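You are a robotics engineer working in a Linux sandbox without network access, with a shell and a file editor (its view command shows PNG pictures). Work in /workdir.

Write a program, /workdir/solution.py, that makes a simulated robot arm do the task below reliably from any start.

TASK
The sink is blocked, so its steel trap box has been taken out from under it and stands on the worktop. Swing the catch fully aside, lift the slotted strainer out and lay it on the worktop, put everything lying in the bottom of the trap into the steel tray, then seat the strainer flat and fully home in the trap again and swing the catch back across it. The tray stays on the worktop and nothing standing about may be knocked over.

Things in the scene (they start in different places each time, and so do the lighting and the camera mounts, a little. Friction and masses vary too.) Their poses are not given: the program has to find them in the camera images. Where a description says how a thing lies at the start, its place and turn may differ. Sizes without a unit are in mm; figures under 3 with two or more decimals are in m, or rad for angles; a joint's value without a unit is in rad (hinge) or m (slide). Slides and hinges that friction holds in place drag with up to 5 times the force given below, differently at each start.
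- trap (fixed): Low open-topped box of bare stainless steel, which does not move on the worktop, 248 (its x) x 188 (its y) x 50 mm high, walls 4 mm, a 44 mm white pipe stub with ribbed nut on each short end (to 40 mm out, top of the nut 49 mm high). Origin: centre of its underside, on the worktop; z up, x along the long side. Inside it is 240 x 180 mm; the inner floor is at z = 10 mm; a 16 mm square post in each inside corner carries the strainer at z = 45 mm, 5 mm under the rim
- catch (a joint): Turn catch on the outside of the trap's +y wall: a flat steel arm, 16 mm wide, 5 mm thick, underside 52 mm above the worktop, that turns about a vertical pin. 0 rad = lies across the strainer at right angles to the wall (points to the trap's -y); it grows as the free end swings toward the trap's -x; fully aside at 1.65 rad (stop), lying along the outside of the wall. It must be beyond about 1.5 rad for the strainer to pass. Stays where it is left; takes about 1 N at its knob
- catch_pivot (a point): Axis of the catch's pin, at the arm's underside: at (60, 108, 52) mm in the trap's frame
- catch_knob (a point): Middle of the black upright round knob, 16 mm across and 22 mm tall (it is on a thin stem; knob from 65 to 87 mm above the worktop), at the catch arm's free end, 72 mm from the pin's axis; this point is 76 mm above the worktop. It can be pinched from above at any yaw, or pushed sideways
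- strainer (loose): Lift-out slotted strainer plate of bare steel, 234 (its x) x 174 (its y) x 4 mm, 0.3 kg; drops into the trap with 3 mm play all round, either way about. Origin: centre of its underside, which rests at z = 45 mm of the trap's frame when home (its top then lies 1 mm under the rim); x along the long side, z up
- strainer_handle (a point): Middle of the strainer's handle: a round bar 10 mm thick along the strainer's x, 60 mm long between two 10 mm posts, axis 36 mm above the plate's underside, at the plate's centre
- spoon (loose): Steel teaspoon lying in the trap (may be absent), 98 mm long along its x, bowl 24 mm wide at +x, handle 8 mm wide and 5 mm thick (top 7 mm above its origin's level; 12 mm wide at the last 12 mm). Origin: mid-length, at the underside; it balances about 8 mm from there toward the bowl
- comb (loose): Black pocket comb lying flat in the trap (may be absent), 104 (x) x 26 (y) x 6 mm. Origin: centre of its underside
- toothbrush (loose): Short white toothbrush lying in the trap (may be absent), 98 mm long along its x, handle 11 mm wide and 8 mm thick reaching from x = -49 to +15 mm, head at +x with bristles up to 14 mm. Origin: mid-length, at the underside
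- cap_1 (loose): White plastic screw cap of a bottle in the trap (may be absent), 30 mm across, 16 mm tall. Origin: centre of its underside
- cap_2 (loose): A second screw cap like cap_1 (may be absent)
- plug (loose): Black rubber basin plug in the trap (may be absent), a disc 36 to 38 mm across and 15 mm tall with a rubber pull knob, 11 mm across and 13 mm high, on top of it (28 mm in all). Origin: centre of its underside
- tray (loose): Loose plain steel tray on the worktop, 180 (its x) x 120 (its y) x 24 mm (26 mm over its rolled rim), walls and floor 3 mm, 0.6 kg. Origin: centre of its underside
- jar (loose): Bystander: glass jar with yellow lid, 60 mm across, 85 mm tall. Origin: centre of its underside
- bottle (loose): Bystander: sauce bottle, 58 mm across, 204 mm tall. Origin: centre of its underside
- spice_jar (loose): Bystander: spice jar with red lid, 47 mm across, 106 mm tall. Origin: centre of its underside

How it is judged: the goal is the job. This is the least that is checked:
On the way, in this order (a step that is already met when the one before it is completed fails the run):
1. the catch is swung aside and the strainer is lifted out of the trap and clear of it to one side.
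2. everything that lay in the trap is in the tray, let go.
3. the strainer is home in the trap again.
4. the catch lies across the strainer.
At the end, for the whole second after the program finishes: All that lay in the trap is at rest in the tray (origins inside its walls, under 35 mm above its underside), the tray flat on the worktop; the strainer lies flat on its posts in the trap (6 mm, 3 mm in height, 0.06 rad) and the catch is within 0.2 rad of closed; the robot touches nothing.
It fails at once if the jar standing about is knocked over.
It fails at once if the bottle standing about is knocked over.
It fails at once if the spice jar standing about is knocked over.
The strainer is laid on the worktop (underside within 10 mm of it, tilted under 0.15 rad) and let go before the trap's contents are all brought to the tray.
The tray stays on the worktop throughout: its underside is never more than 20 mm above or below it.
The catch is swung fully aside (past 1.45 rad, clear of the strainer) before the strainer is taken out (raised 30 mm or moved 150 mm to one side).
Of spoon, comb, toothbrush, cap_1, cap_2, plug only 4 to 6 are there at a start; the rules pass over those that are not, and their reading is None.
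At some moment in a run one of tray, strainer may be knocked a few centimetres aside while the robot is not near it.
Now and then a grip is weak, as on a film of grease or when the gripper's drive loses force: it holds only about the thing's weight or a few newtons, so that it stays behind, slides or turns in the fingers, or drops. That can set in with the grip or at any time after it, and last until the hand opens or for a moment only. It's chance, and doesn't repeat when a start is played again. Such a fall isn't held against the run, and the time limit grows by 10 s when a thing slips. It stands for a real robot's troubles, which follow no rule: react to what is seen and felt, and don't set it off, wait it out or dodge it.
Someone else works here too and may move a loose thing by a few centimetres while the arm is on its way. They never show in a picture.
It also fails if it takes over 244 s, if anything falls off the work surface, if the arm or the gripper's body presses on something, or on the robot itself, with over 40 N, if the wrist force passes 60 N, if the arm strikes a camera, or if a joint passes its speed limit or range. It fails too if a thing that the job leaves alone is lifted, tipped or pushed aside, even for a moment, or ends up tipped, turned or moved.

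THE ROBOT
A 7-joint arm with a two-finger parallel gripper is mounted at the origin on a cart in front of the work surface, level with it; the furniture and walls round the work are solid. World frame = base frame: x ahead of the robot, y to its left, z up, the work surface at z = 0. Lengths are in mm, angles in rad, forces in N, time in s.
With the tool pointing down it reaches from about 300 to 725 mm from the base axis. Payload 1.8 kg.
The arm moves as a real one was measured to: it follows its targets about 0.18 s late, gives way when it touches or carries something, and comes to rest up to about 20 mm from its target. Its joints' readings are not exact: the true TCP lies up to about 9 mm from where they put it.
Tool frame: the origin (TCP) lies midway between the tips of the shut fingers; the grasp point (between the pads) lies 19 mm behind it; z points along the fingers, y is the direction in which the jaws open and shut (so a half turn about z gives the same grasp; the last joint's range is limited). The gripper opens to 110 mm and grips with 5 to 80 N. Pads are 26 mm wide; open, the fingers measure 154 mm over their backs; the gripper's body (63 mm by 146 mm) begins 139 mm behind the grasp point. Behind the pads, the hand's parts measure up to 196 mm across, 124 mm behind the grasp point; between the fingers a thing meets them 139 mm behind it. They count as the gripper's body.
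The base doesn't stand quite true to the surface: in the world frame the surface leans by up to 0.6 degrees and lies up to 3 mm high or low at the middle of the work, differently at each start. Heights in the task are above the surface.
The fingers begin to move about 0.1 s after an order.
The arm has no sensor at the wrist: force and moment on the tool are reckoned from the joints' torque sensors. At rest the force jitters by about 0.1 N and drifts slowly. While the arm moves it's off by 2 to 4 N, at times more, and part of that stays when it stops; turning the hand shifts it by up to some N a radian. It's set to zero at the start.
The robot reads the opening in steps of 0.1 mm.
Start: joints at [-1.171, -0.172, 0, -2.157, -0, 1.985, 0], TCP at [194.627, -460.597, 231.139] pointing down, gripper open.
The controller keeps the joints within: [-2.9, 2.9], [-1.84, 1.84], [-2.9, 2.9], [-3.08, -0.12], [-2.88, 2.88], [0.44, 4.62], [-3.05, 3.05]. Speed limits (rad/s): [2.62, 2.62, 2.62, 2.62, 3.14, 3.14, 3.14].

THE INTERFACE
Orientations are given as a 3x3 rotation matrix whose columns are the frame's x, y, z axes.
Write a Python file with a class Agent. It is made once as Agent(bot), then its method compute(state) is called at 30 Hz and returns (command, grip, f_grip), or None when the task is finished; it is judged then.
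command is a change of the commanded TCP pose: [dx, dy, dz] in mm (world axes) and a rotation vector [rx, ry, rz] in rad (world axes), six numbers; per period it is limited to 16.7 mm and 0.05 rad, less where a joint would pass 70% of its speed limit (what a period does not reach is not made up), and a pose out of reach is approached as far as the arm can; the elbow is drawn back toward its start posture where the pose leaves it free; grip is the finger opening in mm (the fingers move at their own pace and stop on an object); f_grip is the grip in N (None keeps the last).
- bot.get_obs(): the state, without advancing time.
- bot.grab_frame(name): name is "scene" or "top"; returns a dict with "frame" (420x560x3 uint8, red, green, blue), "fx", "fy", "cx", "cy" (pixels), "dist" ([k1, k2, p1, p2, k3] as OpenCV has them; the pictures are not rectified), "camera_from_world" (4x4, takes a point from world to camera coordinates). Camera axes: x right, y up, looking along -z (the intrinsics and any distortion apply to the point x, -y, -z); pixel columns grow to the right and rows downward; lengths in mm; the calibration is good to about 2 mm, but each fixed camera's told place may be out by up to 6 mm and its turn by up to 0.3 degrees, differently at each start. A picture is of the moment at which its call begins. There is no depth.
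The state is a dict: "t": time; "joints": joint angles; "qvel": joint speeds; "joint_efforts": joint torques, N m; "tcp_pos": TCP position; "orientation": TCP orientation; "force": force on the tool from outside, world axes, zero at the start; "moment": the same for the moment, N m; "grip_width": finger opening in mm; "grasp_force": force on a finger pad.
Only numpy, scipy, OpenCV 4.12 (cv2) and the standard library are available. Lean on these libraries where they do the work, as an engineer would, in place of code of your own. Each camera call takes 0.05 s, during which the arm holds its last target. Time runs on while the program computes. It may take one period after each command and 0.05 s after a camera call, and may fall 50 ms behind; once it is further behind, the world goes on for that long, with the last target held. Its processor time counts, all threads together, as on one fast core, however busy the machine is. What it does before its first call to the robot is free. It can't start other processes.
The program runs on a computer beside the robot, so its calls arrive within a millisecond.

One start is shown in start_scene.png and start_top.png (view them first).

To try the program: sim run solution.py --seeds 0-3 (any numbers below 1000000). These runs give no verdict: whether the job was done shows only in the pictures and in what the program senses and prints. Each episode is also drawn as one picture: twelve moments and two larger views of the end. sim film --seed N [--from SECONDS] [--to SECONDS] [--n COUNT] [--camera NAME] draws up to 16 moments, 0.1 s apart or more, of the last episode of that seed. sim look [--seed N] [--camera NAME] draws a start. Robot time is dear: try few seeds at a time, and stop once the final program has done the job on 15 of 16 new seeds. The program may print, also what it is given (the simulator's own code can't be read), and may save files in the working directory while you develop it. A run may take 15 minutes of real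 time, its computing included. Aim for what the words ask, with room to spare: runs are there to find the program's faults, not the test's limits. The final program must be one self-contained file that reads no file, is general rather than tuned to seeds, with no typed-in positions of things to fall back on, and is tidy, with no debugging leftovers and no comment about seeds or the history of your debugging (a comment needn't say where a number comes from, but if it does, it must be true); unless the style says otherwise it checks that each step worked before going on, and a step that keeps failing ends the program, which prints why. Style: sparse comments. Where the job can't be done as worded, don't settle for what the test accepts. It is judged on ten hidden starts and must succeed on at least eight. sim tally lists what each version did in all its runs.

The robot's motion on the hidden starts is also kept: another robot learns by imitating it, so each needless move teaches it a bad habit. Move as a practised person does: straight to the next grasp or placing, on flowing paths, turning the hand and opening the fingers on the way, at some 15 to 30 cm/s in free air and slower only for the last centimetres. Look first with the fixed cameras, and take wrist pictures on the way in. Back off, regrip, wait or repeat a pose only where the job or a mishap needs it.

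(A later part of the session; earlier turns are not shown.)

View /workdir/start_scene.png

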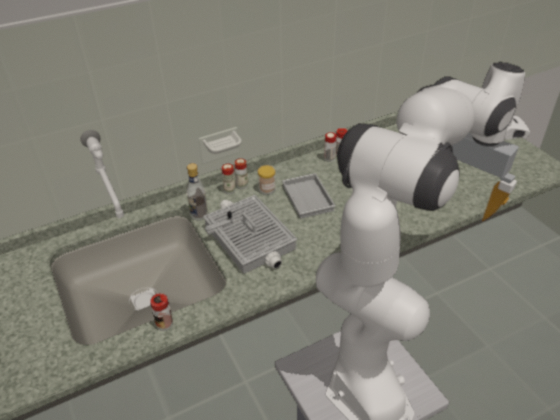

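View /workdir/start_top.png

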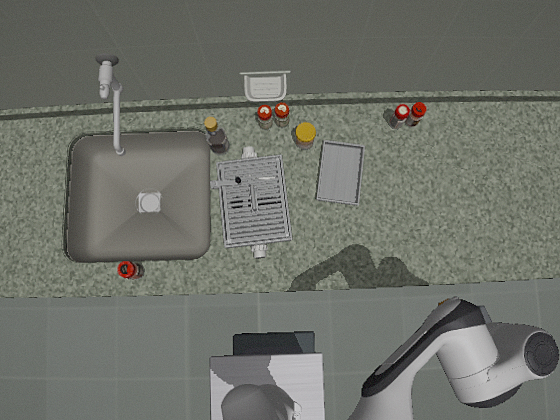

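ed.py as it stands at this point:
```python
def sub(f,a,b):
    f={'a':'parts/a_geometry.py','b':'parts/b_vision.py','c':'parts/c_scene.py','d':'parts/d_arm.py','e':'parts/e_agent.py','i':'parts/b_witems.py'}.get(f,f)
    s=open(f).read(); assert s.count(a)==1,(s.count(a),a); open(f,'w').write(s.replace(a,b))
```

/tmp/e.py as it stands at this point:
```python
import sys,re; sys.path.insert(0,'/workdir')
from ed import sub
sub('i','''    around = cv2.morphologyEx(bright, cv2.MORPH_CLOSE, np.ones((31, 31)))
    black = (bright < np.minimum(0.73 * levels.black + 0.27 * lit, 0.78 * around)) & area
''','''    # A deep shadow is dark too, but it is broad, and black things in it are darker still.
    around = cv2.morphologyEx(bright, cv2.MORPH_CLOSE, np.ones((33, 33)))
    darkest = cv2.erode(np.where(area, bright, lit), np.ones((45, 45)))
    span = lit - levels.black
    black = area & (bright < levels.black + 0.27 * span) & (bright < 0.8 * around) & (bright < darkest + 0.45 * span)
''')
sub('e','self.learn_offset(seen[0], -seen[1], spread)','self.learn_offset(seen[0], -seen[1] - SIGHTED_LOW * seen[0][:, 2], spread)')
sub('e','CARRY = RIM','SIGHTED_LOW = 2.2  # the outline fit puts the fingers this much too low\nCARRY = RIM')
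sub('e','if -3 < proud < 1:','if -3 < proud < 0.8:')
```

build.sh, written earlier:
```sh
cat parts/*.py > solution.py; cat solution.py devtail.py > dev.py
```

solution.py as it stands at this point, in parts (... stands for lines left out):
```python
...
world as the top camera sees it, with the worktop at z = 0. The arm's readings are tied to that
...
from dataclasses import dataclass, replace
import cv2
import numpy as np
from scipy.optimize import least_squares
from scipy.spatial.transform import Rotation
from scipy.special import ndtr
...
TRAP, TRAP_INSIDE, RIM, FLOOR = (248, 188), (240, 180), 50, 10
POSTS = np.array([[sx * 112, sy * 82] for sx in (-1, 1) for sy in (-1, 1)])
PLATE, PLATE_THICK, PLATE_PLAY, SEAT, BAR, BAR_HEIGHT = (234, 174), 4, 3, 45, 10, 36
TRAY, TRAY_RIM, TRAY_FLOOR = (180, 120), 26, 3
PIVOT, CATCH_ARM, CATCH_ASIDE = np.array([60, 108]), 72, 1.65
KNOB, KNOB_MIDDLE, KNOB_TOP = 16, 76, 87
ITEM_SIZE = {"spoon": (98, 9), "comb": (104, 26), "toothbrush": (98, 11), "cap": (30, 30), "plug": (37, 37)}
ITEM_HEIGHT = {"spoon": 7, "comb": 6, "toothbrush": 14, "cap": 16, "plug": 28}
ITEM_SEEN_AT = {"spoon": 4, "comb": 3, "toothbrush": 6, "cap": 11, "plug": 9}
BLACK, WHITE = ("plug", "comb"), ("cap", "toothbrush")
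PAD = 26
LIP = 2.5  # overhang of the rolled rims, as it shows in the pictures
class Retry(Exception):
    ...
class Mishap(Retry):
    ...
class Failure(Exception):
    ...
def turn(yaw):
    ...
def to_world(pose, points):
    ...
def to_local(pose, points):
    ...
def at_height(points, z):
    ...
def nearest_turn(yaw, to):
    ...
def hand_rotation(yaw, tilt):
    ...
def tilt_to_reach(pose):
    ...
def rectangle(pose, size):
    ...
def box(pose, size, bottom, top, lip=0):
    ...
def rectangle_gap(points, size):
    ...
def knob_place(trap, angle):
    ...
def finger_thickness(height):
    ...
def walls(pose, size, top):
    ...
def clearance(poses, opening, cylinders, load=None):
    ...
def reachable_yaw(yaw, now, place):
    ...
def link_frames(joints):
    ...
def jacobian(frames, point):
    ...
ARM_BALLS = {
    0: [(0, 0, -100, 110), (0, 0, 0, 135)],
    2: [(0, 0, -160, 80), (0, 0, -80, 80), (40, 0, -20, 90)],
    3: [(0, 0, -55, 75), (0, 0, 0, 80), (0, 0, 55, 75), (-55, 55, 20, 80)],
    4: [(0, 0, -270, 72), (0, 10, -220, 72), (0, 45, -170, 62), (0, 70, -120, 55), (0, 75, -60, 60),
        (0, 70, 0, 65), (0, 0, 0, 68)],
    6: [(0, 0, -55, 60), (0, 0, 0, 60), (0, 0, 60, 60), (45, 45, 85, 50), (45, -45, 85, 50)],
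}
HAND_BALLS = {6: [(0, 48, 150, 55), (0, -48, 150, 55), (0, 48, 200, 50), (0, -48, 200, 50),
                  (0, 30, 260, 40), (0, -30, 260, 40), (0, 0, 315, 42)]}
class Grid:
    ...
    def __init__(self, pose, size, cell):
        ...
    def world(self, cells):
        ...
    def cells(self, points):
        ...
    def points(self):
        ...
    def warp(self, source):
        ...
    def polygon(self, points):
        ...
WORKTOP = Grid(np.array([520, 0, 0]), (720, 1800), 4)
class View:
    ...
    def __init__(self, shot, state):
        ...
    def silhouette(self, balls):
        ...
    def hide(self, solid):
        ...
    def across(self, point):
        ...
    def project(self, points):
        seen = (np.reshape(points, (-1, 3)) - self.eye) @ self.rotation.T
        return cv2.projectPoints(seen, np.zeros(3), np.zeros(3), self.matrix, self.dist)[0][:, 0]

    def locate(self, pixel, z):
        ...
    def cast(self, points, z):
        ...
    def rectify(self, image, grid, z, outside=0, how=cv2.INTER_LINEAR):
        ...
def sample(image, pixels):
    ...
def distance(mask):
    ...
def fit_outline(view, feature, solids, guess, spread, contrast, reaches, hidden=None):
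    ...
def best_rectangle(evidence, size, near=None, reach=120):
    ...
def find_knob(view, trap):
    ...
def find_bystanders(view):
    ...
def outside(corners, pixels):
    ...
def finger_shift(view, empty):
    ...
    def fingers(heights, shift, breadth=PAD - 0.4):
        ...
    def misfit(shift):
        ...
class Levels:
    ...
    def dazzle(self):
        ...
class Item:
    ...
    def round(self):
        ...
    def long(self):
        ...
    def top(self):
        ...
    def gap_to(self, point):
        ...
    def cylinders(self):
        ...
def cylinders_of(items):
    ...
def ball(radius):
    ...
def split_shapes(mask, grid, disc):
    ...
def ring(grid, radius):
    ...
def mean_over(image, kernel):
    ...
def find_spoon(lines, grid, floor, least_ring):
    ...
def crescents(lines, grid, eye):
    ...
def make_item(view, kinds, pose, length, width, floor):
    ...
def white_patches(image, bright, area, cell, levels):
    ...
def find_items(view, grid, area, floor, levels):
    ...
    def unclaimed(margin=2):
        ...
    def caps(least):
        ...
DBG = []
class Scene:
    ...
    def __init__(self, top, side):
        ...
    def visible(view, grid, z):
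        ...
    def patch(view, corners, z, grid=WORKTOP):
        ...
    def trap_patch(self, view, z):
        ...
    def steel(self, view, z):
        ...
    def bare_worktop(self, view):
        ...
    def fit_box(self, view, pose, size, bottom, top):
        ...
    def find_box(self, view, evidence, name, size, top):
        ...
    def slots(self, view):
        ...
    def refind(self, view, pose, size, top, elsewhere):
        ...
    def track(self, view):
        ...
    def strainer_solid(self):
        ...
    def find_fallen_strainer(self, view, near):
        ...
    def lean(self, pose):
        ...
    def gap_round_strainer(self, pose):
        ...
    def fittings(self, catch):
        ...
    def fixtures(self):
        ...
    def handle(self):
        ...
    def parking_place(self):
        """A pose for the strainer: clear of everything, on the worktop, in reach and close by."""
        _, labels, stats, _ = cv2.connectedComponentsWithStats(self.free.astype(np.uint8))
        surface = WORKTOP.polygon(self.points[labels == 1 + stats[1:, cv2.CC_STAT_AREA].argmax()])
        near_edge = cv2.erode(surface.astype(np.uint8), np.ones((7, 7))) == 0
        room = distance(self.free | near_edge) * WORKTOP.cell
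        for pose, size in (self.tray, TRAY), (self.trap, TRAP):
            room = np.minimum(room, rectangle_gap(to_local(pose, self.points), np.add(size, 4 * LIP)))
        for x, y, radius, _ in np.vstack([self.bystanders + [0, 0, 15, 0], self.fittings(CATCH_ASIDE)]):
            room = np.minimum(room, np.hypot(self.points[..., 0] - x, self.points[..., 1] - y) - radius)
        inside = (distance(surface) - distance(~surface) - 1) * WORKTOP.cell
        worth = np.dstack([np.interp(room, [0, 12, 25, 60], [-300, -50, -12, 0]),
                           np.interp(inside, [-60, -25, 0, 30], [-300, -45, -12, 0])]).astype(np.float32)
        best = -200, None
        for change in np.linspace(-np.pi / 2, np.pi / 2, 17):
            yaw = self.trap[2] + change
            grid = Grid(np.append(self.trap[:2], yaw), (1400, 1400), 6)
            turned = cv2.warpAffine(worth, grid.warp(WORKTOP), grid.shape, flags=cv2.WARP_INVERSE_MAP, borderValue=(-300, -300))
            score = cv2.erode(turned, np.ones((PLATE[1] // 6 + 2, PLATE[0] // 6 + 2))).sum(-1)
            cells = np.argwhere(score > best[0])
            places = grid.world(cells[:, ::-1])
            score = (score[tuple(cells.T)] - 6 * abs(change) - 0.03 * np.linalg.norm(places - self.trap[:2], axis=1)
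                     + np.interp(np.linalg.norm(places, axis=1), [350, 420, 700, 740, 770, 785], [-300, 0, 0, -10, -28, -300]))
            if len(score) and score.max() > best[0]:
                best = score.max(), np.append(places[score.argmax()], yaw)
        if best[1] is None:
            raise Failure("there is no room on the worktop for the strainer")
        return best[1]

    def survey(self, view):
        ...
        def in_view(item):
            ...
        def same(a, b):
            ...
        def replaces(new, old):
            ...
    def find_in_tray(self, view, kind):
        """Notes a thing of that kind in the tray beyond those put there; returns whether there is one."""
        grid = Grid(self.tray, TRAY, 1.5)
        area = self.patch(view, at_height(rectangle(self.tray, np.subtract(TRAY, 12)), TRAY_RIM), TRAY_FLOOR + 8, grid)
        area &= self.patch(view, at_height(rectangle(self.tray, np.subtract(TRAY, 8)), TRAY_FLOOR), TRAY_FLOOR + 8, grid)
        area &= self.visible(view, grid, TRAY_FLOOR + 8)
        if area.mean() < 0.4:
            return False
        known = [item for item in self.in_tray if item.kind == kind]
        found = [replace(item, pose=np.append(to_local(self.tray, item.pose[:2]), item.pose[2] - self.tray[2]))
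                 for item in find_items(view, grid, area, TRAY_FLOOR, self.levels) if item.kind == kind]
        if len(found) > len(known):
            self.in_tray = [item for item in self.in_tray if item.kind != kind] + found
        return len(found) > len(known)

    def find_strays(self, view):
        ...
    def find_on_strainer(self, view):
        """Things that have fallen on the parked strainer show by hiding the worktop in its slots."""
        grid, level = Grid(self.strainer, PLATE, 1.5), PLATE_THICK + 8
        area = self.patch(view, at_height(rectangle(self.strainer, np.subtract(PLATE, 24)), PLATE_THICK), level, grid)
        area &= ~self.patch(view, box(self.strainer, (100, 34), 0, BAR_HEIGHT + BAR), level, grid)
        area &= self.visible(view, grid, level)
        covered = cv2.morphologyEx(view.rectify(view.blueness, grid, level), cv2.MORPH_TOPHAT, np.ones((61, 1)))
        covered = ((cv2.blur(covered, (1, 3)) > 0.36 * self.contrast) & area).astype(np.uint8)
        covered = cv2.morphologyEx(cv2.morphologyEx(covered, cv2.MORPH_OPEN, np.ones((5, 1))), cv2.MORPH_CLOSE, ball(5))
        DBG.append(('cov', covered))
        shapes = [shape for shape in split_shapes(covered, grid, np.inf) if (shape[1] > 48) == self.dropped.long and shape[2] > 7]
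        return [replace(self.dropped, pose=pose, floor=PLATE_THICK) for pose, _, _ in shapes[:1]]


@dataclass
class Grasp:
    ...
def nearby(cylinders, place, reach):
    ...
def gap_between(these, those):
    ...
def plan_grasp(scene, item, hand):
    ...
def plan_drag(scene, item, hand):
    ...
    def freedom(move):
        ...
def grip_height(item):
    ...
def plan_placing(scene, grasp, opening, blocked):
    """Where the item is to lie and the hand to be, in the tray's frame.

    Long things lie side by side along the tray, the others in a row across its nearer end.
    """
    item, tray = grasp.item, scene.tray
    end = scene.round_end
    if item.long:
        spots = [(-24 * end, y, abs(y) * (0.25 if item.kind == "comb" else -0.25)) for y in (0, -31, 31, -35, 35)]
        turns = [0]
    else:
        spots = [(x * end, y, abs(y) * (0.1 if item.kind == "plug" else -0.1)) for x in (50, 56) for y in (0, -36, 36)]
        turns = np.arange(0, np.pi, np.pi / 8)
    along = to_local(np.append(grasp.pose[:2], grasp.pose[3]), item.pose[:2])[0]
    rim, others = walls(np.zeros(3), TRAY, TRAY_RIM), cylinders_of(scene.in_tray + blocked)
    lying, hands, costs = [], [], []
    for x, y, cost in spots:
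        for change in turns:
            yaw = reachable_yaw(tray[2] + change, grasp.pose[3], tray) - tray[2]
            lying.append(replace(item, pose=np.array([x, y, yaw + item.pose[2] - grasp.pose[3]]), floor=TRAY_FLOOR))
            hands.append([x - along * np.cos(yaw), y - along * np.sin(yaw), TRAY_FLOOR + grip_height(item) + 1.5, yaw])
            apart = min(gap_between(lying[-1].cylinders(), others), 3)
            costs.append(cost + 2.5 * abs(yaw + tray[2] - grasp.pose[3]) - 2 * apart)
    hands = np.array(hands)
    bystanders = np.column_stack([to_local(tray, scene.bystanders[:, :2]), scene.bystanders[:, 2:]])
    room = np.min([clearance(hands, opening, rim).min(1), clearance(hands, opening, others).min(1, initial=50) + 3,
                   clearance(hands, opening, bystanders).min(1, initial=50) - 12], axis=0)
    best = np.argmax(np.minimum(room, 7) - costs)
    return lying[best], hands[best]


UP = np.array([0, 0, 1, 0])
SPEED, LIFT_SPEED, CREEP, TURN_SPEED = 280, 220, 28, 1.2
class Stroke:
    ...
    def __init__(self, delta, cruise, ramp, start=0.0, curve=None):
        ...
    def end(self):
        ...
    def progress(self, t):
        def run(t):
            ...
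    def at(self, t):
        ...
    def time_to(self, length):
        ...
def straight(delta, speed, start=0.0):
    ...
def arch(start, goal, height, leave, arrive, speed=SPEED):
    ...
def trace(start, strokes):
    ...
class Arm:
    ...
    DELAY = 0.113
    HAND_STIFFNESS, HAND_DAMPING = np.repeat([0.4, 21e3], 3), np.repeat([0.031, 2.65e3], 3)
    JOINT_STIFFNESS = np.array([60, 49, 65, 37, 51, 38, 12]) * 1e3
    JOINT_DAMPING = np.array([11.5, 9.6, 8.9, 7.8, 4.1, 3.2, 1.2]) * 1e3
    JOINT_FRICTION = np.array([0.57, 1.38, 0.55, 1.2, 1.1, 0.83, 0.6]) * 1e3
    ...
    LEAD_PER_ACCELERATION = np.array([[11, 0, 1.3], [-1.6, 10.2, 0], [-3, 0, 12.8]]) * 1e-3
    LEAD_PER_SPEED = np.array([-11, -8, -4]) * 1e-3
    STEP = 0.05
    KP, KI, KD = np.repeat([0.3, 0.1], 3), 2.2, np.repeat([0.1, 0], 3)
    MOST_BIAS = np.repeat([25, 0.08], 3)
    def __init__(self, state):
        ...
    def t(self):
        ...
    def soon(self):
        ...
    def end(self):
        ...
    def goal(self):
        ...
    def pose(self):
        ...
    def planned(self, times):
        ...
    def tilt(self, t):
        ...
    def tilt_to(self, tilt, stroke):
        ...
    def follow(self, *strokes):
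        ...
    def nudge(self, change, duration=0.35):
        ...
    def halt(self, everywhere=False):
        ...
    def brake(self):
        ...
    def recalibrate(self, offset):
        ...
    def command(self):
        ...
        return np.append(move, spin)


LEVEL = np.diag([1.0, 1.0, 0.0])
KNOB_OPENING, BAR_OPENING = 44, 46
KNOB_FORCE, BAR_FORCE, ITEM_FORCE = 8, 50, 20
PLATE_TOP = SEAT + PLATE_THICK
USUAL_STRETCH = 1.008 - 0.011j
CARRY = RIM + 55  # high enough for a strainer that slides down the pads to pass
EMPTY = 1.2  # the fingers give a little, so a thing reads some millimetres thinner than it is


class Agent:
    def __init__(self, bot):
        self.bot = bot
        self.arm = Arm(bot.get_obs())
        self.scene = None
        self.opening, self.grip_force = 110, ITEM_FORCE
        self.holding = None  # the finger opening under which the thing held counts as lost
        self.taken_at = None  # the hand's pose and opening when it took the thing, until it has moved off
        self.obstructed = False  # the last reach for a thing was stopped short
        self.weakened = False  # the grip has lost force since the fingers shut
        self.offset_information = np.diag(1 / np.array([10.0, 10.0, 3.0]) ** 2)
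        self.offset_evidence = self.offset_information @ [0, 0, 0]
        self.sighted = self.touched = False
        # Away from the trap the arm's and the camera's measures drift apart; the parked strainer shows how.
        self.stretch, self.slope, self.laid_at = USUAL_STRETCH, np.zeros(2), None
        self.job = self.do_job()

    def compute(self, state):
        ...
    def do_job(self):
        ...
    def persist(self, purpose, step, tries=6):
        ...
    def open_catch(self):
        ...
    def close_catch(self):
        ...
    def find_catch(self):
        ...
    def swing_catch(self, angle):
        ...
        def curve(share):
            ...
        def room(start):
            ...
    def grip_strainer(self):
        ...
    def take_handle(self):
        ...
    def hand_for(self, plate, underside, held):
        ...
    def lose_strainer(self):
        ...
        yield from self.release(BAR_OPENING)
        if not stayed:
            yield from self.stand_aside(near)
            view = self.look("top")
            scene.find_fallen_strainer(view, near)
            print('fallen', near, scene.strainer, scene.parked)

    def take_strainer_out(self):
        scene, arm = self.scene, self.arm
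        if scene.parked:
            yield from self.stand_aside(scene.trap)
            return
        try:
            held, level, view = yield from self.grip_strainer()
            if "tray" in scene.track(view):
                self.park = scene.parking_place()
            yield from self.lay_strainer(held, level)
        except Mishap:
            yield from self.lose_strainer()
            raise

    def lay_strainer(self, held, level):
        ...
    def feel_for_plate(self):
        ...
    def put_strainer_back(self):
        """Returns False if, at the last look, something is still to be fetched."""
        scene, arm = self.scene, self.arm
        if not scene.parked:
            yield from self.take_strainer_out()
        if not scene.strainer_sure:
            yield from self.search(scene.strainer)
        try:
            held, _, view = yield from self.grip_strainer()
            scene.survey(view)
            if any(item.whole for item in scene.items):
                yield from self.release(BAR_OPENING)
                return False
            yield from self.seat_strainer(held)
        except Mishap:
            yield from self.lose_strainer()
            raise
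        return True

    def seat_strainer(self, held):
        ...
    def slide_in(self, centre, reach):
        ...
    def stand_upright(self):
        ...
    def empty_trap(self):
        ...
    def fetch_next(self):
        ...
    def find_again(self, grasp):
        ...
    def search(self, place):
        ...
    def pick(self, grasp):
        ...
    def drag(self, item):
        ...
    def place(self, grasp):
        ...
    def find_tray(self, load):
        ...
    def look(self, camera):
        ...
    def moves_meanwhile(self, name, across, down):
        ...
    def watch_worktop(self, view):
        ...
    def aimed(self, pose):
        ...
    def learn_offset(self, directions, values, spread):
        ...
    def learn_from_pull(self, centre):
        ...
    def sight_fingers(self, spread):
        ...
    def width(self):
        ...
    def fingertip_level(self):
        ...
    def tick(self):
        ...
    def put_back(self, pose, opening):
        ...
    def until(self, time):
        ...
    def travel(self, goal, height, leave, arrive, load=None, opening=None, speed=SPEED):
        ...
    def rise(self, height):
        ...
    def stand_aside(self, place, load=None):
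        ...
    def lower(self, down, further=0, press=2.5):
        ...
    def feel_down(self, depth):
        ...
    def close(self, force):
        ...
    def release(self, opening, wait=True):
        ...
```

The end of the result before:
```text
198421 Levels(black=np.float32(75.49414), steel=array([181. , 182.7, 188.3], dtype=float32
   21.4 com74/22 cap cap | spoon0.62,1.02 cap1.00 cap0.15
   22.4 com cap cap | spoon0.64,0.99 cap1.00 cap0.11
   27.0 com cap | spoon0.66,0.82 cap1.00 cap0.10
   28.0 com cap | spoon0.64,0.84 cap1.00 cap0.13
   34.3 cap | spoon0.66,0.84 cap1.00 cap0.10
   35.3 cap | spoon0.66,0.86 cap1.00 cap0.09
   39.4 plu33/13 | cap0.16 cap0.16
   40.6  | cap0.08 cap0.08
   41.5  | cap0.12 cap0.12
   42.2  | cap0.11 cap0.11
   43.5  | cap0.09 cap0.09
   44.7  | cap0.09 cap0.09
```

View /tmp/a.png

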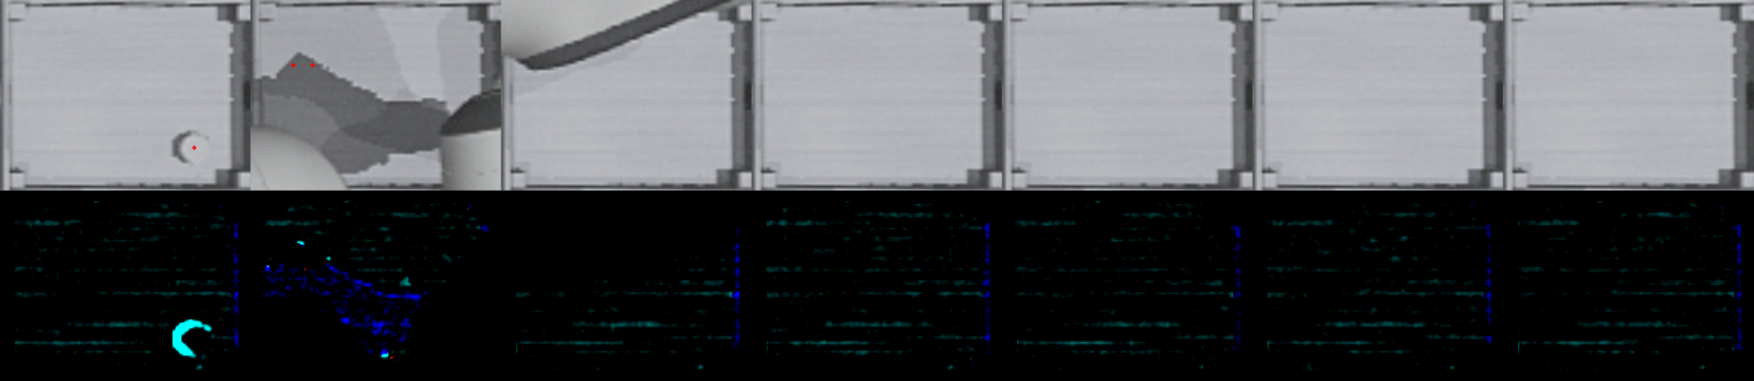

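```bash
cd /workdir && rm -rf parts_dbg && cp -r parts parts_dbg && python3 - <<'E'
import re,glob
from ed import sub
for f in glob.glob('parts/*.py'):
    L=open(f).read().split('\n')
    L=[l for l in L if not re.match(r"\s*(if \w+: )?print\('",l) and not re.match(r"\s*DBG",l)]
    open(f,'w').write('\n'.join(L).rstrip('\n')+'\n'+('' if 'e_agent' in f else '\n\n'))
sub('e','self.offset_information @ [0, 0, 0]','np.zeros(3)')
sub('e','        self.scene = None\n','        self.scene = self.park = None\n')
sub('e','USUAL_STRETCH = 1.008 - 0.011j',"USUAL_STRETCH = 1.008 - 0.011j  # scale and turn from the camera's measures to the arm's, until measured")
E
sh build.sh; grep -n "print\|DBG" solution.py; awk 'length>120{print FILENAME": "FNR": "$0}' parts/*.py; python3 -m pyflakes solution.py 2>&1 | head; python3 - <<'E'
import re,collections
s=open('/workdir/solution.py').read()
c=collections.Counter(re.findall(r'[A-Za-z_]\w+',s))
print([k for k in re.findall(r'def (\w+)',s)+re.findall(r'\b[A-Z_]{3,}\b',s)+re.findall(r'self\.(\w+)',s) if c[k]<2])
E
```

```text
1182:            print("Stopped:", failure)
1205:                print(f"{self.arm.t:.1f} s, while trying to {purpose}: {trouble}")
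parts/b_witems.py: 138:     odd = np.maximum(odd + np.minimum(3.5 * glow, 0.35), np.minimum(25 * np.minimum(glow, shade - lit + 0.01), 2)) * plain
parts/b_witems.py: 152:     black = cv2.morphologyEx(cv2.morphologyEx(black.astype(np.uint8), cv2.MORPH_OPEN, ball(2)), cv2.MORPH_CLOSE, ball(2))
parts/b_witems.py: 164:             cv2.circle(usable, np.round(grid.cells([x, y])).astype(int).tolist(), round((radius + 7) / grid.cell), 0, -1)
parts/c_scene.py: 17:         self.trap = max([trap, trap - [0, 0, np.pi]], key=lambda way: steel[WORKTOP.polygon(to_world(way, bracket))].mean())
parts/c_scene.py: 21:         self.tray = self.find_box(top, np.where(self.trap_patch(top, TRAY_RIM), -1, self.steel(top, TRAY_RIM)), "tray", TRAY, TRAY_RIM)
parts/c_scene.py: 93:         stripes = view.rectify(cv2.morphologyEx(view.blueness, cv2.MORPH_BLACKHAT, np.ones((5, 5))), WORKTOP, PLATE_THICK)
parts/c_scene.py: 130:         evidence[self.trap_patch(view, level) | self.patch(view, box(self.tray, np.add(TRAY, 10), 0, TRAY_RIM), level)] = 0
parts/c_scene.py: 161:         return np.vstack([walls(self.trap, TRAP, RIM), posts, self.fittings(self.catch), walls(self.tray, TRAY, TRAY_RIM)])
parts/c_scene.py: 184:             turned = cv2.warpAffine(worth, grid.warp(WORKTOP), grid.shape, flags=cv2.WARP_INVERSE_MAP, borderValue=(-300, -300))
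parts/c_scene.py: 189:                      + np.interp(np.linalg.norm(places, axis=1), [350, 420, 700, 740, 770, 785], [-300, 0, 0, -10, -28, -300]))
parts/c_scene.py: 238:         area &= self.patch(view, at_height(rectangle(self.tray, np.subtract(TRAY, 8)), TRAY_FLOOR), TRAY_FLOOR + 8, grid)
parts/c_scene.py: 280:         shapes = [shape for shape in split_shapes(covered, grid, np.inf) if (shape[1] > 48) == self.dropped.long and shape[2] > 7]
parts/cc_plans.py: 35:         room = np.min([clearance(poses, opening, things).min(1, initial=50) + grace for things, grace in obstacles], axis=0)
parts/cc_plans.py: 55:     return pose, max((np.append(turn(way) @ [28, 0], [0, 0]) for way in np.arange(0, 2 * np.pi, np.pi / 8)), key=freedom)
parts/d_arm.py: 173:         push[:3] += axes @ (self.LEAD_PER_ACCELERATION @ (acceleration[:3] @ axes) + self.LEAD_PER_SPEED * (velocity[:3] @ axes))
parts/d_arm.py: 176:         spin = (Rotation.from_rotvec(push[3:]) * hand_rotation(middle[5], self.tilt(ahead)) * self.sent[1].inv()).as_rotvec()
parts/e_agent.py: 156:         centre = self.aimed([*pose[:2], highest, reachable_yaw(pose[2], reachable_yaw(scene.trap[2], 0, scene.trap), pose)])
parts/e_agent.py: 393:         up, _, down = self.travel(goal, RIM + 25, max(arm.goal[2], 0) + 42 if arm.goal[2] < 20 else RIM + 12, RIM + 10, opening=grasp.opening)
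parts/e_agent.py: 576:         for rise, steep in [(0, 0), (0, 12), (20, 0), (20, 25), (40, 0), (40, 45), (65, 30), (65, 70), (100, 100), (150, 150)]:
solution.py:1362:16: local variable 'arm' is assigned to but never used
solution.py:1416:16: local variable 'arm' is assigned to but never used
['t', 'compute', 'ZXY', 'BORDER_REPLICATE', 'RETR_EXTERNAL', 'CHAIN_APPROX_NONE', 'MORPH_ELLIPSE', 'BORDER_CONSTANT', 'PID', 't', 't', 't', 't', 't', 't', 't', 't', 't', 't', 't']
```

```bash
cd /workdir && cat > /tmp/e.py <<'E'
import sys; sys.path.insert(0,'/workdir')
from ed import sub
P='parts/cc_plans.py'
sub('i','''    odd = np.maximum(odd + np.minimum(3.5 * glow, 0.35), np.minimum(25 * np.minimum(glow, shade - lit + 0.01), 2)) * plain
''','''    outshining = np.minimum(25 * np.minimum(glow, shade - lit + 0.01), 2)
    odd = np.maximum(odd + np.minimum(3.5 * glow, 0.35), outshining) * plain
''')
sub('i','''    black = cv2.morphologyEx(cv2.morphologyEx(black.astype(np.uint8), cv2.MORPH_OPEN, ball(2)), cv2.MORPH_CLOSE, ball(2))
''','''    black = cv2.morphologyEx(black.astype(np.uint8), cv2.MORPH_OPEN, ball(2))
    black = cv2.morphologyEx(black, cv2.MORPH_CLOSE, ball(2))
''')
sub('i','''            cv2.circle(usable, np.round(grid.cells([x, y])).astype(int).tolist(), round((radius + 7) / grid.cell), 0, -1)
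''','''            centre = np.round(grid.cells([x, y])).astype(int).tolist()
            cv2.circle(usable, centre, round((radius + 7) / grid.cell), 0, -1)
''')
sub('c','''        self.trap = max([trap, trap - [0, 0, np.pi]], key=lambda way: steel[WORKTOP.polygon(to_world(way, bracket))].mean())
''','''        self.trap = max([trap, trap - [0, 0, np.pi]],
                        key=lambda way: steel[WORKTOP.polygon(to_world(way, bracket))].mean())
''')
sub('c','''        self.tray = self.find_box(top, np.where(self.trap_patch(top, TRAY_RIM), -1, self.steel(top, TRAY_RIM)), "tray", TRAY, TRAY_RIM)
''','''        other_steel = np.where(self.trap_patch(top, TRAY_RIM), -1, self.steel(top, TRAY_RIM))
        self.tray = self.find_box(top, other_steel, "tray", TRAY, TRAY_RIM)
''')
sub('c','''        stripes = view.rectify(cv2.morphologyEx(view.blueness, cv2.MORPH_BLACKHAT, np.ones((5, 5))), WORKTOP, PLATE_THICK)
''','''        stripes = cv2.morphologyEx(view.blueness, cv2.MORPH_BLACKHAT, np.ones((5, 5)))
        stripes = view.rectify(stripes, WORKTOP, PLATE_THICK)
''')
sub('c','''        evidence[self.trap_patch(view, level) | self.patch(view, box(self.tray, np.add(TRAY, 10), 0, TRAY_RIM), level)] = 0
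''','''        evidence[self.trap_patch(view, level)] = 0
        evidence[self.patch(view, box(self.tray, np.add(TRAY, 10), 0, TRAY_RIM), level)] = 0
''')
sub('c','''        return np.vstack([walls(self.trap, TRAP, RIM), posts, self.fittings(self.catch), walls(self.tray, TRAY, TRAY_RIM)])
''','''        return np.vstack([walls(self.trap, TRAP, RIM), posts, self.fittings(self.catch),
                          walls(self.tray, TRAY, TRAY_RIM)])
''')
sub('c','''flags=cv2.WARP_INVERSE_MAP, borderValue=(-300, -300))''','''flags=cv2.WARP_INVERSE_MAP,
                                    borderValue=(-300, -300))''')
sub('c','''            score = (score[tuple(cells.T)] - 6 * abs(change) - 0.03 * np.linalg.norm(places - self.trap[:2], axis=1)
                     + np.interp(np.linalg.norm(places, axis=1), [350, 420, 700, 740, 770, 785], [-300, 0, 0, -10, -28, -300]))
''','''            radius, way = np.linalg.norm(places, axis=1), np.linalg.norm(places - self.trap[:2], axis=1)
            score = (score[tuple(cells.T)] - 6 * abs(change) - 0.03 * way
                     + np.interp(radius, [350, 420, 700, 740, 770, 785], [-300, 0, 0, -10, -28, -300]))
''')
sub('c','''        grid = Grid(self.tray, TRAY, 1.5)
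        area = self.patch(view, at_height(rectangle(self.tray, np.subtract(TRAY, 12)), TRAY_RIM), TRAY_FLOOR + 8, grid)
        area &= self.patch(view, at_height(rectangle(self.tray, np.subtract(TRAY, 8)), TRAY_FLOOR), TRAY_FLOOR + 8, grid)
        area &= self.visible(view, grid, TRAY_FLOOR + 8)
''','''        grid, level = Grid(self.tray, TRAY, 1.5), TRAY_FLOOR + 8
        area = self.patch(view, at_height(rectangle(self.tray, np.subtract(TRAY, 12)), TRAY_RIM), level, grid)
        area &= self.patch(view, at_height(rectangle(self.tray, np.subtract(TRAY, 8)), TRAY_FLOOR), level, grid)
        area &= self.visible(view, grid, level)
''')
sub('c','''        shapes = [shape for shape in split_shapes(covered, grid, np.inf) if (shape[1] > 48) == self.dropped.long and shape[2] > 7]
        return [replace(self.dropped, pose=pose, floor=PLATE_THICK) for pose, _, _ in shapes[:1]]
''','''        return [replace(self.dropped, pose=pose, floor=PLATE_THICK)
                for pose, length, width in split_shapes(covered, grid, np.inf)
                if (length > 48) == self.dropped.long and width > 7][:1]
''')
sub(P,'''.min(1, initial=50) + grace for things, grace in obstacles], axis=0)''','''.min(1, initial=50) + grace
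                       for things, grace in obstacles], axis=0)''')
sub(P,'''    return pose, max((np.append(turn(way) @ [28, 0], [0, 0]) for way in np.arange(0, 2 * np.pi, np.pi / 8)), key=freedom)
''','''    moves = [np.append(turn(way) @ [28, 0], [0, 0]) for way in np.arange(0, 2 * np.pi, np.pi / 8)]
    return pose, max(moves, key=freedom)
''')
sub('d','''        push[:3] += axes @ (self.LEAD_PER_ACCELERATION @ (acceleration[:3] @ axes) + self.LEAD_PER_SPEED * (velocity[:3] @ axes))
''','''        push[:3] += axes @ (self.LEAD_PER_ACCELERATION @ (acceleration[:3] @ axes)
                            + self.LEAD_PER_SPEED * (velocity[:3] @ axes))
''')
sub('d','''        spin = (Rotation.from_rotvec(push[3:]) * hand_rotation(middle[5], self.tilt(ahead)) * self.sent[1].inv()).as_rotvec()
''','''        rotation = Rotation.from_rotvec(push[3:]) * hand_rotation(middle[5], self.tilt(ahead))
        spin = (rotation * self.sent[1].inv()).as_rotvec()
''')
sub('e','''        centre = self.aimed([*pose[:2], highest, reachable_yaw(pose[2], reachable_yaw(scene.trap[2], 0, scene.trap), pose)])
''','''        yaw_at_trap = reachable_yaw(scene.trap[2], 0, scene.trap)
        centre = self.aimed([*pose[:2], highest, reachable_yaw(pose[2], yaw_at_trap, pose)])
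''')
sub('e','''        up, _, down = self.travel(goal, RIM + 25, max(arm.goal[2], 0) + 42 if arm.goal[2] < 20 else RIM + 12, RIM + 10, opening=grasp.opening)
''','''        leave = max(arm.goal[2], 0) + 42 if arm.goal[2] < 20 else RIM + 12
        up, _, down = self.travel(goal, RIM + 25, leave, RIM + 10, opening=grasp.opening)
''')
sub('e','''        for rise, steep in [(0, 0), (0, 12), (20, 0), (20, 25), (40, 0), (40, 45), (65, 30), (65, 70), (100, 100), (150, 150)]:
''','''        for rise, steep in zip((0, 0, 20, 20, 40, 40, 65, 65, 100, 150), (0, 12, 0, 25, 0, 45, 30, 70, 100, 150)):
''')
sub('e','''    def take_strainer_out(self):
        scene, arm = self.scene, self.arm
''','''    def take_strainer_out(self):
        scene = self.scene
''')
sub('e','''still to be fetched."""
        scene, arm = self.scene, self.arm
''','''still to be fetched."""
        scene = self.scene
''')
E
python3 /tmp/e.py; sh build.sh; python3 -m pyflakes solution.py; sed -n '/^def plan_drag/,/^def grip_height/p;/^LEVEL = /,$p' solution.py | sed -n '25,470p'
```

```text
CARRY = RIM + 55  # high enough for a strainer that slides down the pads to pass
EMPTY = 1.2  # the fingers give a little, so a thing reads some millimetres thinner than it is


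class Agent:
    def __init__(self, bot):
        self.bot = bot
        self.arm = Arm(bot.get_obs())
        self.scene = self.park = None
        self.opening, self.grip_force = 110, ITEM_FORCE
        self.holding = None  # the finger opening under which the thing held counts as lost
        self.taken_at = None  # the hand's pose and opening when it took the thing, until it has moved off
        self.obstructed = False  # the last reach for a thing was stopped short
        self.weakened = False  # the grip has lost force since the fingers shut
        self.offset_information = np.diag(1 / np.array([10.0, 10.0, 3.0]) ** 2)
        self.offset_evidence = np.zeros(3)
        self.sighted = self.touched = False
        # Away from the trap the arm's and the camera's measures drift apart; the parked strainer shows how.
        self.stretch, self.slope, self.laid_at = USUAL_STRETCH, np.zeros(2), None
        self.job = self.do_job()

    def compute(self, state):
        self.arm.state = state
        try:
            next(self.job)
        except StopIteration:
            return None
        except Failure as failure:
            print("Stopped:", failure)
            return None
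        return self.arm.command(), self.opening, self.grip_force

    # The job

    def do_job(self):
        self.scene = Scene(self.look("top"), self.look("scene"))
        self.park = self.scene.parking_place()
        yield from self.persist("open the catch", self.open_catch)
        yield from self.persist("lay the strainer on the worktop", self.take_strainer_out)
        while True:
            yield from self.empty_trap()
            if (yield from self.persist("seat the strainer", self.put_strainer_back)):
                break
        yield from self.persist("close the catch", self.close_catch)

    def persist(self, purpose, step, tries=6):
        for _ in range(tries):
            try:
                return (yield from step())
            except Retry as trouble:
                reason = trouble
                print(f"{self.arm.t:.1f} s, while trying to {purpose}: {trouble}")
                self.holding = None
        raise Failure(f"could not {purpose}: {reason}")

    # The catch

    def open_catch(self):
        if (yield from self.swing_catch(CATCH_ASIDE + 0.04)) < 1.55:
            yield from self.find_catch()
            raise Mishap("the catch stopped short")

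    def close_catch(self):
        yield from self.swing_catch(-0.05)
        yield from self.find_catch()
        if abs(self.scene.catch) > 0.14:
            raise Mishap(f"the catch stands at {self.scene.catch:.2f} rad")

    def find_catch(self):
        """Lifts the hand off the knob and sees where it stands."""
        self.opening = KNOB_OPENING
        yield from self.rise(KNOB_TOP + 55)
        angle = find_knob(self.look("scene"), self.scene.trap)
        if angle is None:
            yield from self.stand_aside(self.scene.trap)
            angle = find_knob(self.look("top"), self.scene.trap)
        if angle is None:
            raise Failure("the catch's knob cannot be seen")
        self.scene.catch = angle

    def swing_catch(self, angle):
        """Pinches the knob and leads it round; returns the angle to which the hand took it.

        The hand turns with the catch, or else the knob would roll off the pads.
        """
        scene, arm = self.scene, self.arm
        begin = scene.catch

        def curve(share):
            angles = begin + share * (angle - begin)
            return np.column_stack([knob_place(scene.trap, angles) - knob, 0 * share, begin - angles])

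        def room(start):
            return clearance(start + curve(np.linspace(0, 1, 12)), KNOB_OPENING, scene.bystanders).min(initial=18)

        knob = knob_place(scene.trap, begin)
        aside = reachable_yaw(scene.trap[2], 0, knob)
        yaws = aside + np.pi / 2 - begin + np.array([-0.15, -0.5, 0.3, -0.9, -1.3])
        start = max((np.append(knob, [KNOB_MIDDLE - 12, yaw]) for yaw in yaws), key=room)
        self.opening = KNOB_OPENING
        if self.sighted:
            down = self.travel(start, 112, 98, KNOB_TOP + 8)[2]
        else:
            above = KNOB_TOP + 18 - start[2]
            across = self.travel(start + UP * above, 0, 0, KNOB_TOP + 40)[1]
            yield from self.until(across.end - 0.3)
            if not self.sight_fingers(1.5):
                self.travel(start + [0, 0, above + 25, -1.3], 0, 0, 0)
                yield from self.until(arm.end)
                if not self.sight_fingers(1.5):
                    raise Failure("the fingers do not show in the scene camera")
                raise Retry("the fingers had to be turned to the camera")
            down = straight(-UP * above, LIFT_SPEED, max(arm.end - 0.25 - arm.soon, 0))
            arm.follow(down)
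        try:
            if (yield from self.lower(down)):
                raise Mishap("the fingers came down on the catch")
            if not KNOB - 4.5 < (yield from self.close(KNOB_FORCE)) < KNOB + 3:
                raise Mishap("the knob was missed")
            swing = Stroke(curve(np.ones(1))[0], abs(angle - begin) / TURN_SPEED, 0.4, curve=curve)
            arm.follow(swing)
            self.holding = KNOB / 2
            while arm.t < swing.end:
                lever = np.append(arm.pose[:2] - to_world(scene.trap, PIVOT), 0)
                arm.firm = np.eye(3) - 0.8 * np.outer(lever, lever) / (lever @ lever)
                yield from self.tick()
        except Mishap:
            yield from self.release(KNOB_OPENING)
            yield from self.find_catch()
            raise
        scene.catch = np.arctan2(*(PIVOT - to_local(scene.trap, arm.pose[:2])))
        yield from self.release(KNOB_OPENING)
        return scene.catch

    # The strainer

    def grip_strainer(self):
        """Feels for the plate with the fingertips and grips the handle just above it.

        Returns the middle of the plate's underside relative to the hand, whether the plate is level,
        and a picture taken while the fingers shut.
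        """
        scene, arm = self.scene, self.arm
        pose = scene.strainer.copy()
        level = scene.parked or not scene.fallen
        highest, lowest = (PLATE_THICK + 8, -8) if scene.parked else (PLATE_TOP + 9, PLATE_TOP - 12)
        if not level:
            highest, lowest = PLATE_TOP + 20, -4
            pose[:2] += scene.lean(pose)
        yaw_at_trap = reachable_yaw(scene.trap[2], 0, scene.trap)
        centre = self.aimed([*pose[:2], highest, reachable_yaw(pose[2], yaw_at_trap, pose)])
        roll, pitch = np.tan(tilt_to_reach(centre))
        aim = np.array([*to_world(centre, [-26 * pitch, 26 * roll]), centre[2] + 30 * np.hypot(roll, pitch), centre[3]])
        opening = BAR_OPENING if level else BAR_OPENING + 10
        leave = min(arm.goal[2] + 34, 98)
        up, across, down = self.travel(aim, max(highest + 48, leave + 10), leave, highest + 38, opening=opening)
        yield from self.until(up.start + up.time_to(25))
        self.opening = opening
        if not self.touched:
            yield from self.until(across.end - 0.1)
            self.sight_fingers(0.8)
        elif scene.parked:
            if (yield from self.moves_meanwhile("strainer", across, down)):
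                raise Retry("the strainer has been moved")
        if not (yield from self.lower(down, highest - lowest)):
            raise Mishap("the strainer was not under the fingers")
        if arm.pose[2] > aim[2] + 8:
            raise Mishap("the fingers came down on the strainer's handle")
        if not self.touched:
            self.learn_offset(np.eye(3)[2:], [arm.state["tcp_pos"][2] - PLATE_TOP], 0.3)
            self.touched = True
        plate = self.fingertip_level - PLATE_THICK
        view = yield from self.take_handle()
        if level and not scene.parked:
            self.learn_from_pull(centre)
        self.taken_at = arm.pose, opening
        below = plate - arm.pose[2]
        held = np.array([to_local(arm.pose, centre[:2])[0], -np.tan(arm.tilts[1, 0]) * (BAR_HEIGHT + below), below])
        return held, level, view

    def take_handle(self):
        """Lifts the fingertips just off the plate and shuts them; returns a picture taken meanwhile."""
        arm = self.arm
        arm.nudge(UP * (arm.pose[2] + 1.5 - arm.goal[2]), 0.3)
        yield from self.until(arm.end - 0.2)
        self.opening = 0
        view = self.look("top")
        if not EMPTY < (yield from self.close(BAR_FORCE)) < BAR + 4:
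            raise Mishap("the strainer's handle was missed")
        self.holding = EMPTY
        return view

    def hand_for(self, plate, underside, held):
        """The hand's pose that brings the strainer to a pose and height."""
        yaw = reachable_yaw(plate[2], self.arm.goal[3], plate)
        return np.array([*(plate[:2] - turn(yaw) @ held[:2]), underside - held[2], yaw])

    def lose_strainer(self):
        """Lets go after a mishap and finds out how the strainer lies."""
        scene, arm = self.scene, self.arm
        near = scene.strainer if self.holding is None else arm.pose[[0, 1, 3]]
        stayed = self.holding is not None and np.linalg.norm(near[:2] - scene.strainer[:2]) < 6
        yield from self.release(BAR_OPENING)
        if not stayed:
            yield from self.stand_aside(near)
            view = self.look("top")
            scene.find_fallen_strainer(view, near)

    def take_strainer_out(self):
        scene = self.scene
        if scene.parked:
            yield from self.stand_aside(scene.trap)
            return
        try:
            held, level, view = yield from self.grip_strainer()
            if "tray" in scene.track(view):
                self.park = scene.parking_place()
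            yield from self.lay_strainer(held, level)
        except Mishap:
            yield from self.lose_strainer()
            raise

    def lay_strainer(self, held, level):
        scene, arm = self.scene, self.arm
        hang = 0 if level else 45
        while True:
            if scene.gap_round_strainer(self.park) < 12:
                self.park = scene.parking_place()
            doubt = 7 + 0.016 * np.linalg.norm(self.park[:2] - scene.trap[:2])
            goal = self.hand_for(self.park, doubt + hang, held)
            _, _, down = self.travel(goal, CARRY + hang, RIM + 25 + hang, TRAY_RIM + 25 + hang, load=PLATE, speed=250)
            yield from self.until(down.start - 0.25)
            view = self.look("top")
            view.hide(box(arm.pose, np.add(PLATE, 50), arm.pose[2] - 25 - hang, arm.pose[2]))
            if "tray" not in scene.track(view) or scene.gap_round_strainer(self.park) > 12:
                break
            arm.brake()
            yield from self.until(arm.end)
        if not level:
            yield from self.until(down.start)
            self.grip_force = 10
        yield from self.lower(down, 2 * doubt + hang, press=2.5 if level else 11)
        underside = arm.pose[2] + held[2]
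        arm.halt(everywhere=True)
        scene.strainer = np.append(to_world(arm.pose, held[:2]), arm.pose[3])
        yield from self.release(BAR_OPENING, wait=False)
        if underside > doubt or not level:
            underside = yield from self.feel_for_plate()
            if underside > doubt:
                raise Mishap("the strainer does not lie flat")
        else:
            self.laid_at = scene.strainer.copy()
        away = scene.strainer[:2] - scene.trap[:2]
        self.slope = underside * away / (away @ away + 100 ** 2)
        scene.parked, scene.strainer_sure = True, False

    def feel_for_plate(self):
        """Lowers the open fingers onto the strainer; returns the height of its underside."""
        yield from self.feel_down(45)
        return self.fingertip_level - PLATE_THICK

    def put_strainer_back(self):
        """Returns False if, at the last look, something is still to be fetched."""
        scene = self.scene
        if not scene.parked:
            yield from self.take_strainer_out()
        if not scene.strainer_sure:
            yield from self.search(scene.strainer)
        try:
            held, _, view = yield from self.grip_strainer()
            scene.survey(view)
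            if any(item.whole for item in scene.items):
                yield from self.release(BAR_OPENING)
                return False
            yield from self.seat_strainer(held)
        except Mishap:
            yield from self.lose_strainer()
            raise
        return True

    def seat_strainer(self, held):
        scene, arm = self.scene, self.arm
        goal = self.hand_for(scene.trap, RIM + 7, held)
        down = self.travel(goal, CARRY, TRAY_RIM + 25, RIM + 30, load=PLATE, speed=250)[2]
        yield from self.lower(down, 22, press=5.5)
        scene.strainer, scene.parked = scene.trap.copy(), False

        on_rim = 1.5 < arm.pose[2] + held[2] - SEAT < 7 and not self.weakened
        for reach in 4.5, 4.5, 6.5:
            if on_rim:
                yield from self.slide_in(self.hand_for(scene.trap, SEAT, held), reach)
            yield from self.release(BAR_OPENING, wait=False)
            if arm.tilts[1].any():
                yield from self.stand_upright()
                held = held * [1, 0, 1]
            proud = (yield from self.feel_for_plate()) - SEAT
            if -3 < proud < 0.8:
                return
            on_rim = 0 < proud < 7
            if not on_rim:
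                break
            yield from self.take_handle()
        self.holding = None
        raise Mishap("the strainer is not home")

    def slide_in(self, centre, reach):
        """Presses the strainer lightly and slides it there and back along a diagonal, so that its edges drop in."""
        arm = self.arm
        arm.firm, bias, level = LEVEL, arm.bias, arm.pose[2] - 8
        for way in -1, 1:
            arm.nudge(UP * (level - arm.goal[2]), 0.3)
            arm.follow(straight(np.append(to_world(centre, [way * 11, way * 11]) - arm.goal[:2], [0, 0]), 14))
            while arm.t < arm.end and (way * to_local(centre, arm.pose[:2])).max() < reach - 1:
                yield from self.tick()
            arm.halt(everywhere=True)
            arm.bias = bias

    def stand_upright(self):
        stroke = Stroke(4 * UP, 0.25, 0.25, 0.15)
        self.arm.follow(stroke)
        self.arm.tilt_to(np.zeros(2), stroke)
        yield from self.until(stroke.end - 0.3)

    # The trap's contents

    def empty_trap(self):
        scene = self.scene
        scene.survey(self.look("top"))
        for _ in range(8):
            if not (yield from self.persist("bring a thing to the tray", self.fetch_next, tries=8)):
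                return
        raise Failure("things keep turning up outside the tray")

    def fetch_next(self):
        """Brings one thing to the tray; returns False if none is left."""
        scene, arm = self.scene, self.arm
        if not any(item.whole for item in scene.items) and (scene.items or not scene.floor_checked):
            yield from self.search(scene.items[0].pose if scene.items else scene.trap)
        grasps = [plan_grasp(scene, item, arm.goal) for item in [i for i in scene.items if i.whole] or scene.items]
        if not grasps:
            return False
        grasp = max(grasps, key=lambda g: min(g.room, 5) + 2 * (g.item.kind == "plug") - abs(g.pose[3] - arm.goal[3]))
        item = grasp.item
        try:
            if grasp.room < (3 if self.obstructed else -3):
                yield from self.drag(item)
                raise Mishap(f"the {item.kind} had to be drawn clear first")
            yield from self.pick(grasp)
            yield from self.place(grasp)
        except Mishap:
            scene.items.remove(item)
            yield from self.find_again(grasp)
            raise
        scene.items.remove(item)
        scene.survey(self.look("top"))
        return True

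    def find_again(self, grasp):
        """Lets go after a mishap and looks for the thing, from both sides if need be."""
        scene, item = self.scene, grasp.item
        carried, place, count = self.holding is not None, self.arm.pose, len(scene.items)
        yield from self.release(grasp.opening)
        scene.strays_possible |= carried
        if carried and rectangle_gap(to_local(scene.strainer, place[:2]), PLATE) < 50:
            scene.dropped = item
        scene.floor_checked = False
        for spot in (place, scene.tray, scene.trap):
            view = yield from self.search(spot)
            if not carried or len(scene.items) > count or scene.find_in_tray(view, item.kind):
                return
        if rectangle_gap(to_local(scene.tray, place[:2]), TRAY) > 30:
            raise Failure(f"the {item.kind} fell and cannot be seen")

    def search(self, place):
        yield from self.stand_aside(place)
        view = self.look("top")
        self.watch_worktop(view)
        self.scene.survey(view)
        return view

    def pick(self, grasp):
        arm, item = self.arm, grasp.item
        creep, press = (6, 6) if item.long else (3, 0)
        if grasp.room < 0:
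            creep = RIM + 5 - grasp.pose[2]
        goal = self.aimed(grasp.pose + UP * creep)
        lowest = goal[2] - creep
        leave = max(arm.goal[2], 0) + 42 if arm.goal[2] < 20 else RIM + 12
        up, _, down = self.travel(goal, RIM + 25, leave, RIM + 10, opening=grasp.opening)
        yield from self.until(up.start + up.time_to(28))
        self.opening = grasp.opening
        yield from self.lower(down, creep + press)
        highest = lowest + (3.2 if item.long else 7)
        if highest < arm.pose[2] < lowest + 18:
            arm.nudge(UP * 4, 0.2)
            yield from self.until(arm.end - 0.1)
            self.opening += 10
            yield from self.feel_down(arm.goal[2] - lowest + press)
        self.obstructed = arm.pose[2] > highest
        if self.obstructed:
            raise Mishap(f"the fingers came down on something by the {item.kind}")
        self.opening, self.grip_force = 0, ITEM_FORCE
        view = self.look("top")
        width = yield from self.close(ITEM_FORCE)
        if width < EMPTY:
            self.scene.misses.append(item.pose[:2])
            raise Mishap(f"the fingers found no {item.kind}")
        self.holding, self.taken_at = EMPTY, (arm.pose, grasp.opening)
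        self.watch_worktop(view)

    def drag(self, item):
        arm = self.arm
        pose, move = plan_drag(self.scene, item, arm.goal)
        self.obstructed = False
        up, _, down = self.travel(self.aimed(pose + UP * 10), RIM + 25, RIM + 12, RIM + 10, opening=1)
        yield from self.until(up.start + up.time_to(28))
        self.opening = 0
        yield from self.lower(down, 24)
        if arm.pose[2] < item.top + 9:
            arm.nudge(-4 * UP, 0.2)
            arm.follow(straight(move, 40, 0.1))
            yield from self.until(arm.end)
            arm.halt()
        yield from self.rise(RIM + 12)

    def place(self, grasp):
        scene, arm, item = self.scene, self.arm, grasp.item
        opening, load, blocked = self.width + 12, (item.length, item.width), []
        for _ in range(5):
            if not scene.tray_sure:
                yield from self.find_tray(load)
            lying, hand = plan_placing(scene, grasp, opening, blocked)
            goal = self.aimed([*to_world(scene.tray, hand[:2]), hand[2] + 6, hand[3] + scene.tray[2]])
            _, across, down = self.travel(goal, RIM + 25, RIM + 12, TRAY_RIM + 12, load=load)
            if (yield from self.moves_meanwhile("tray", across, down)):
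                blocked.clear()
                continue
            yield from self.lower(down, 6)
            short = self.fingertip_level - goal[2] + 6
            if short < 15 + 45 * np.linalg.norm(arm.tilts[1]):
                scene.in_tray.append(lying)
                yield from self.release(opening, wait=False)
                return
            blocked.append(lying)
            scene.tray_sure = False
        raise Failure(f"the {item.kind} would not go into the tray")
```

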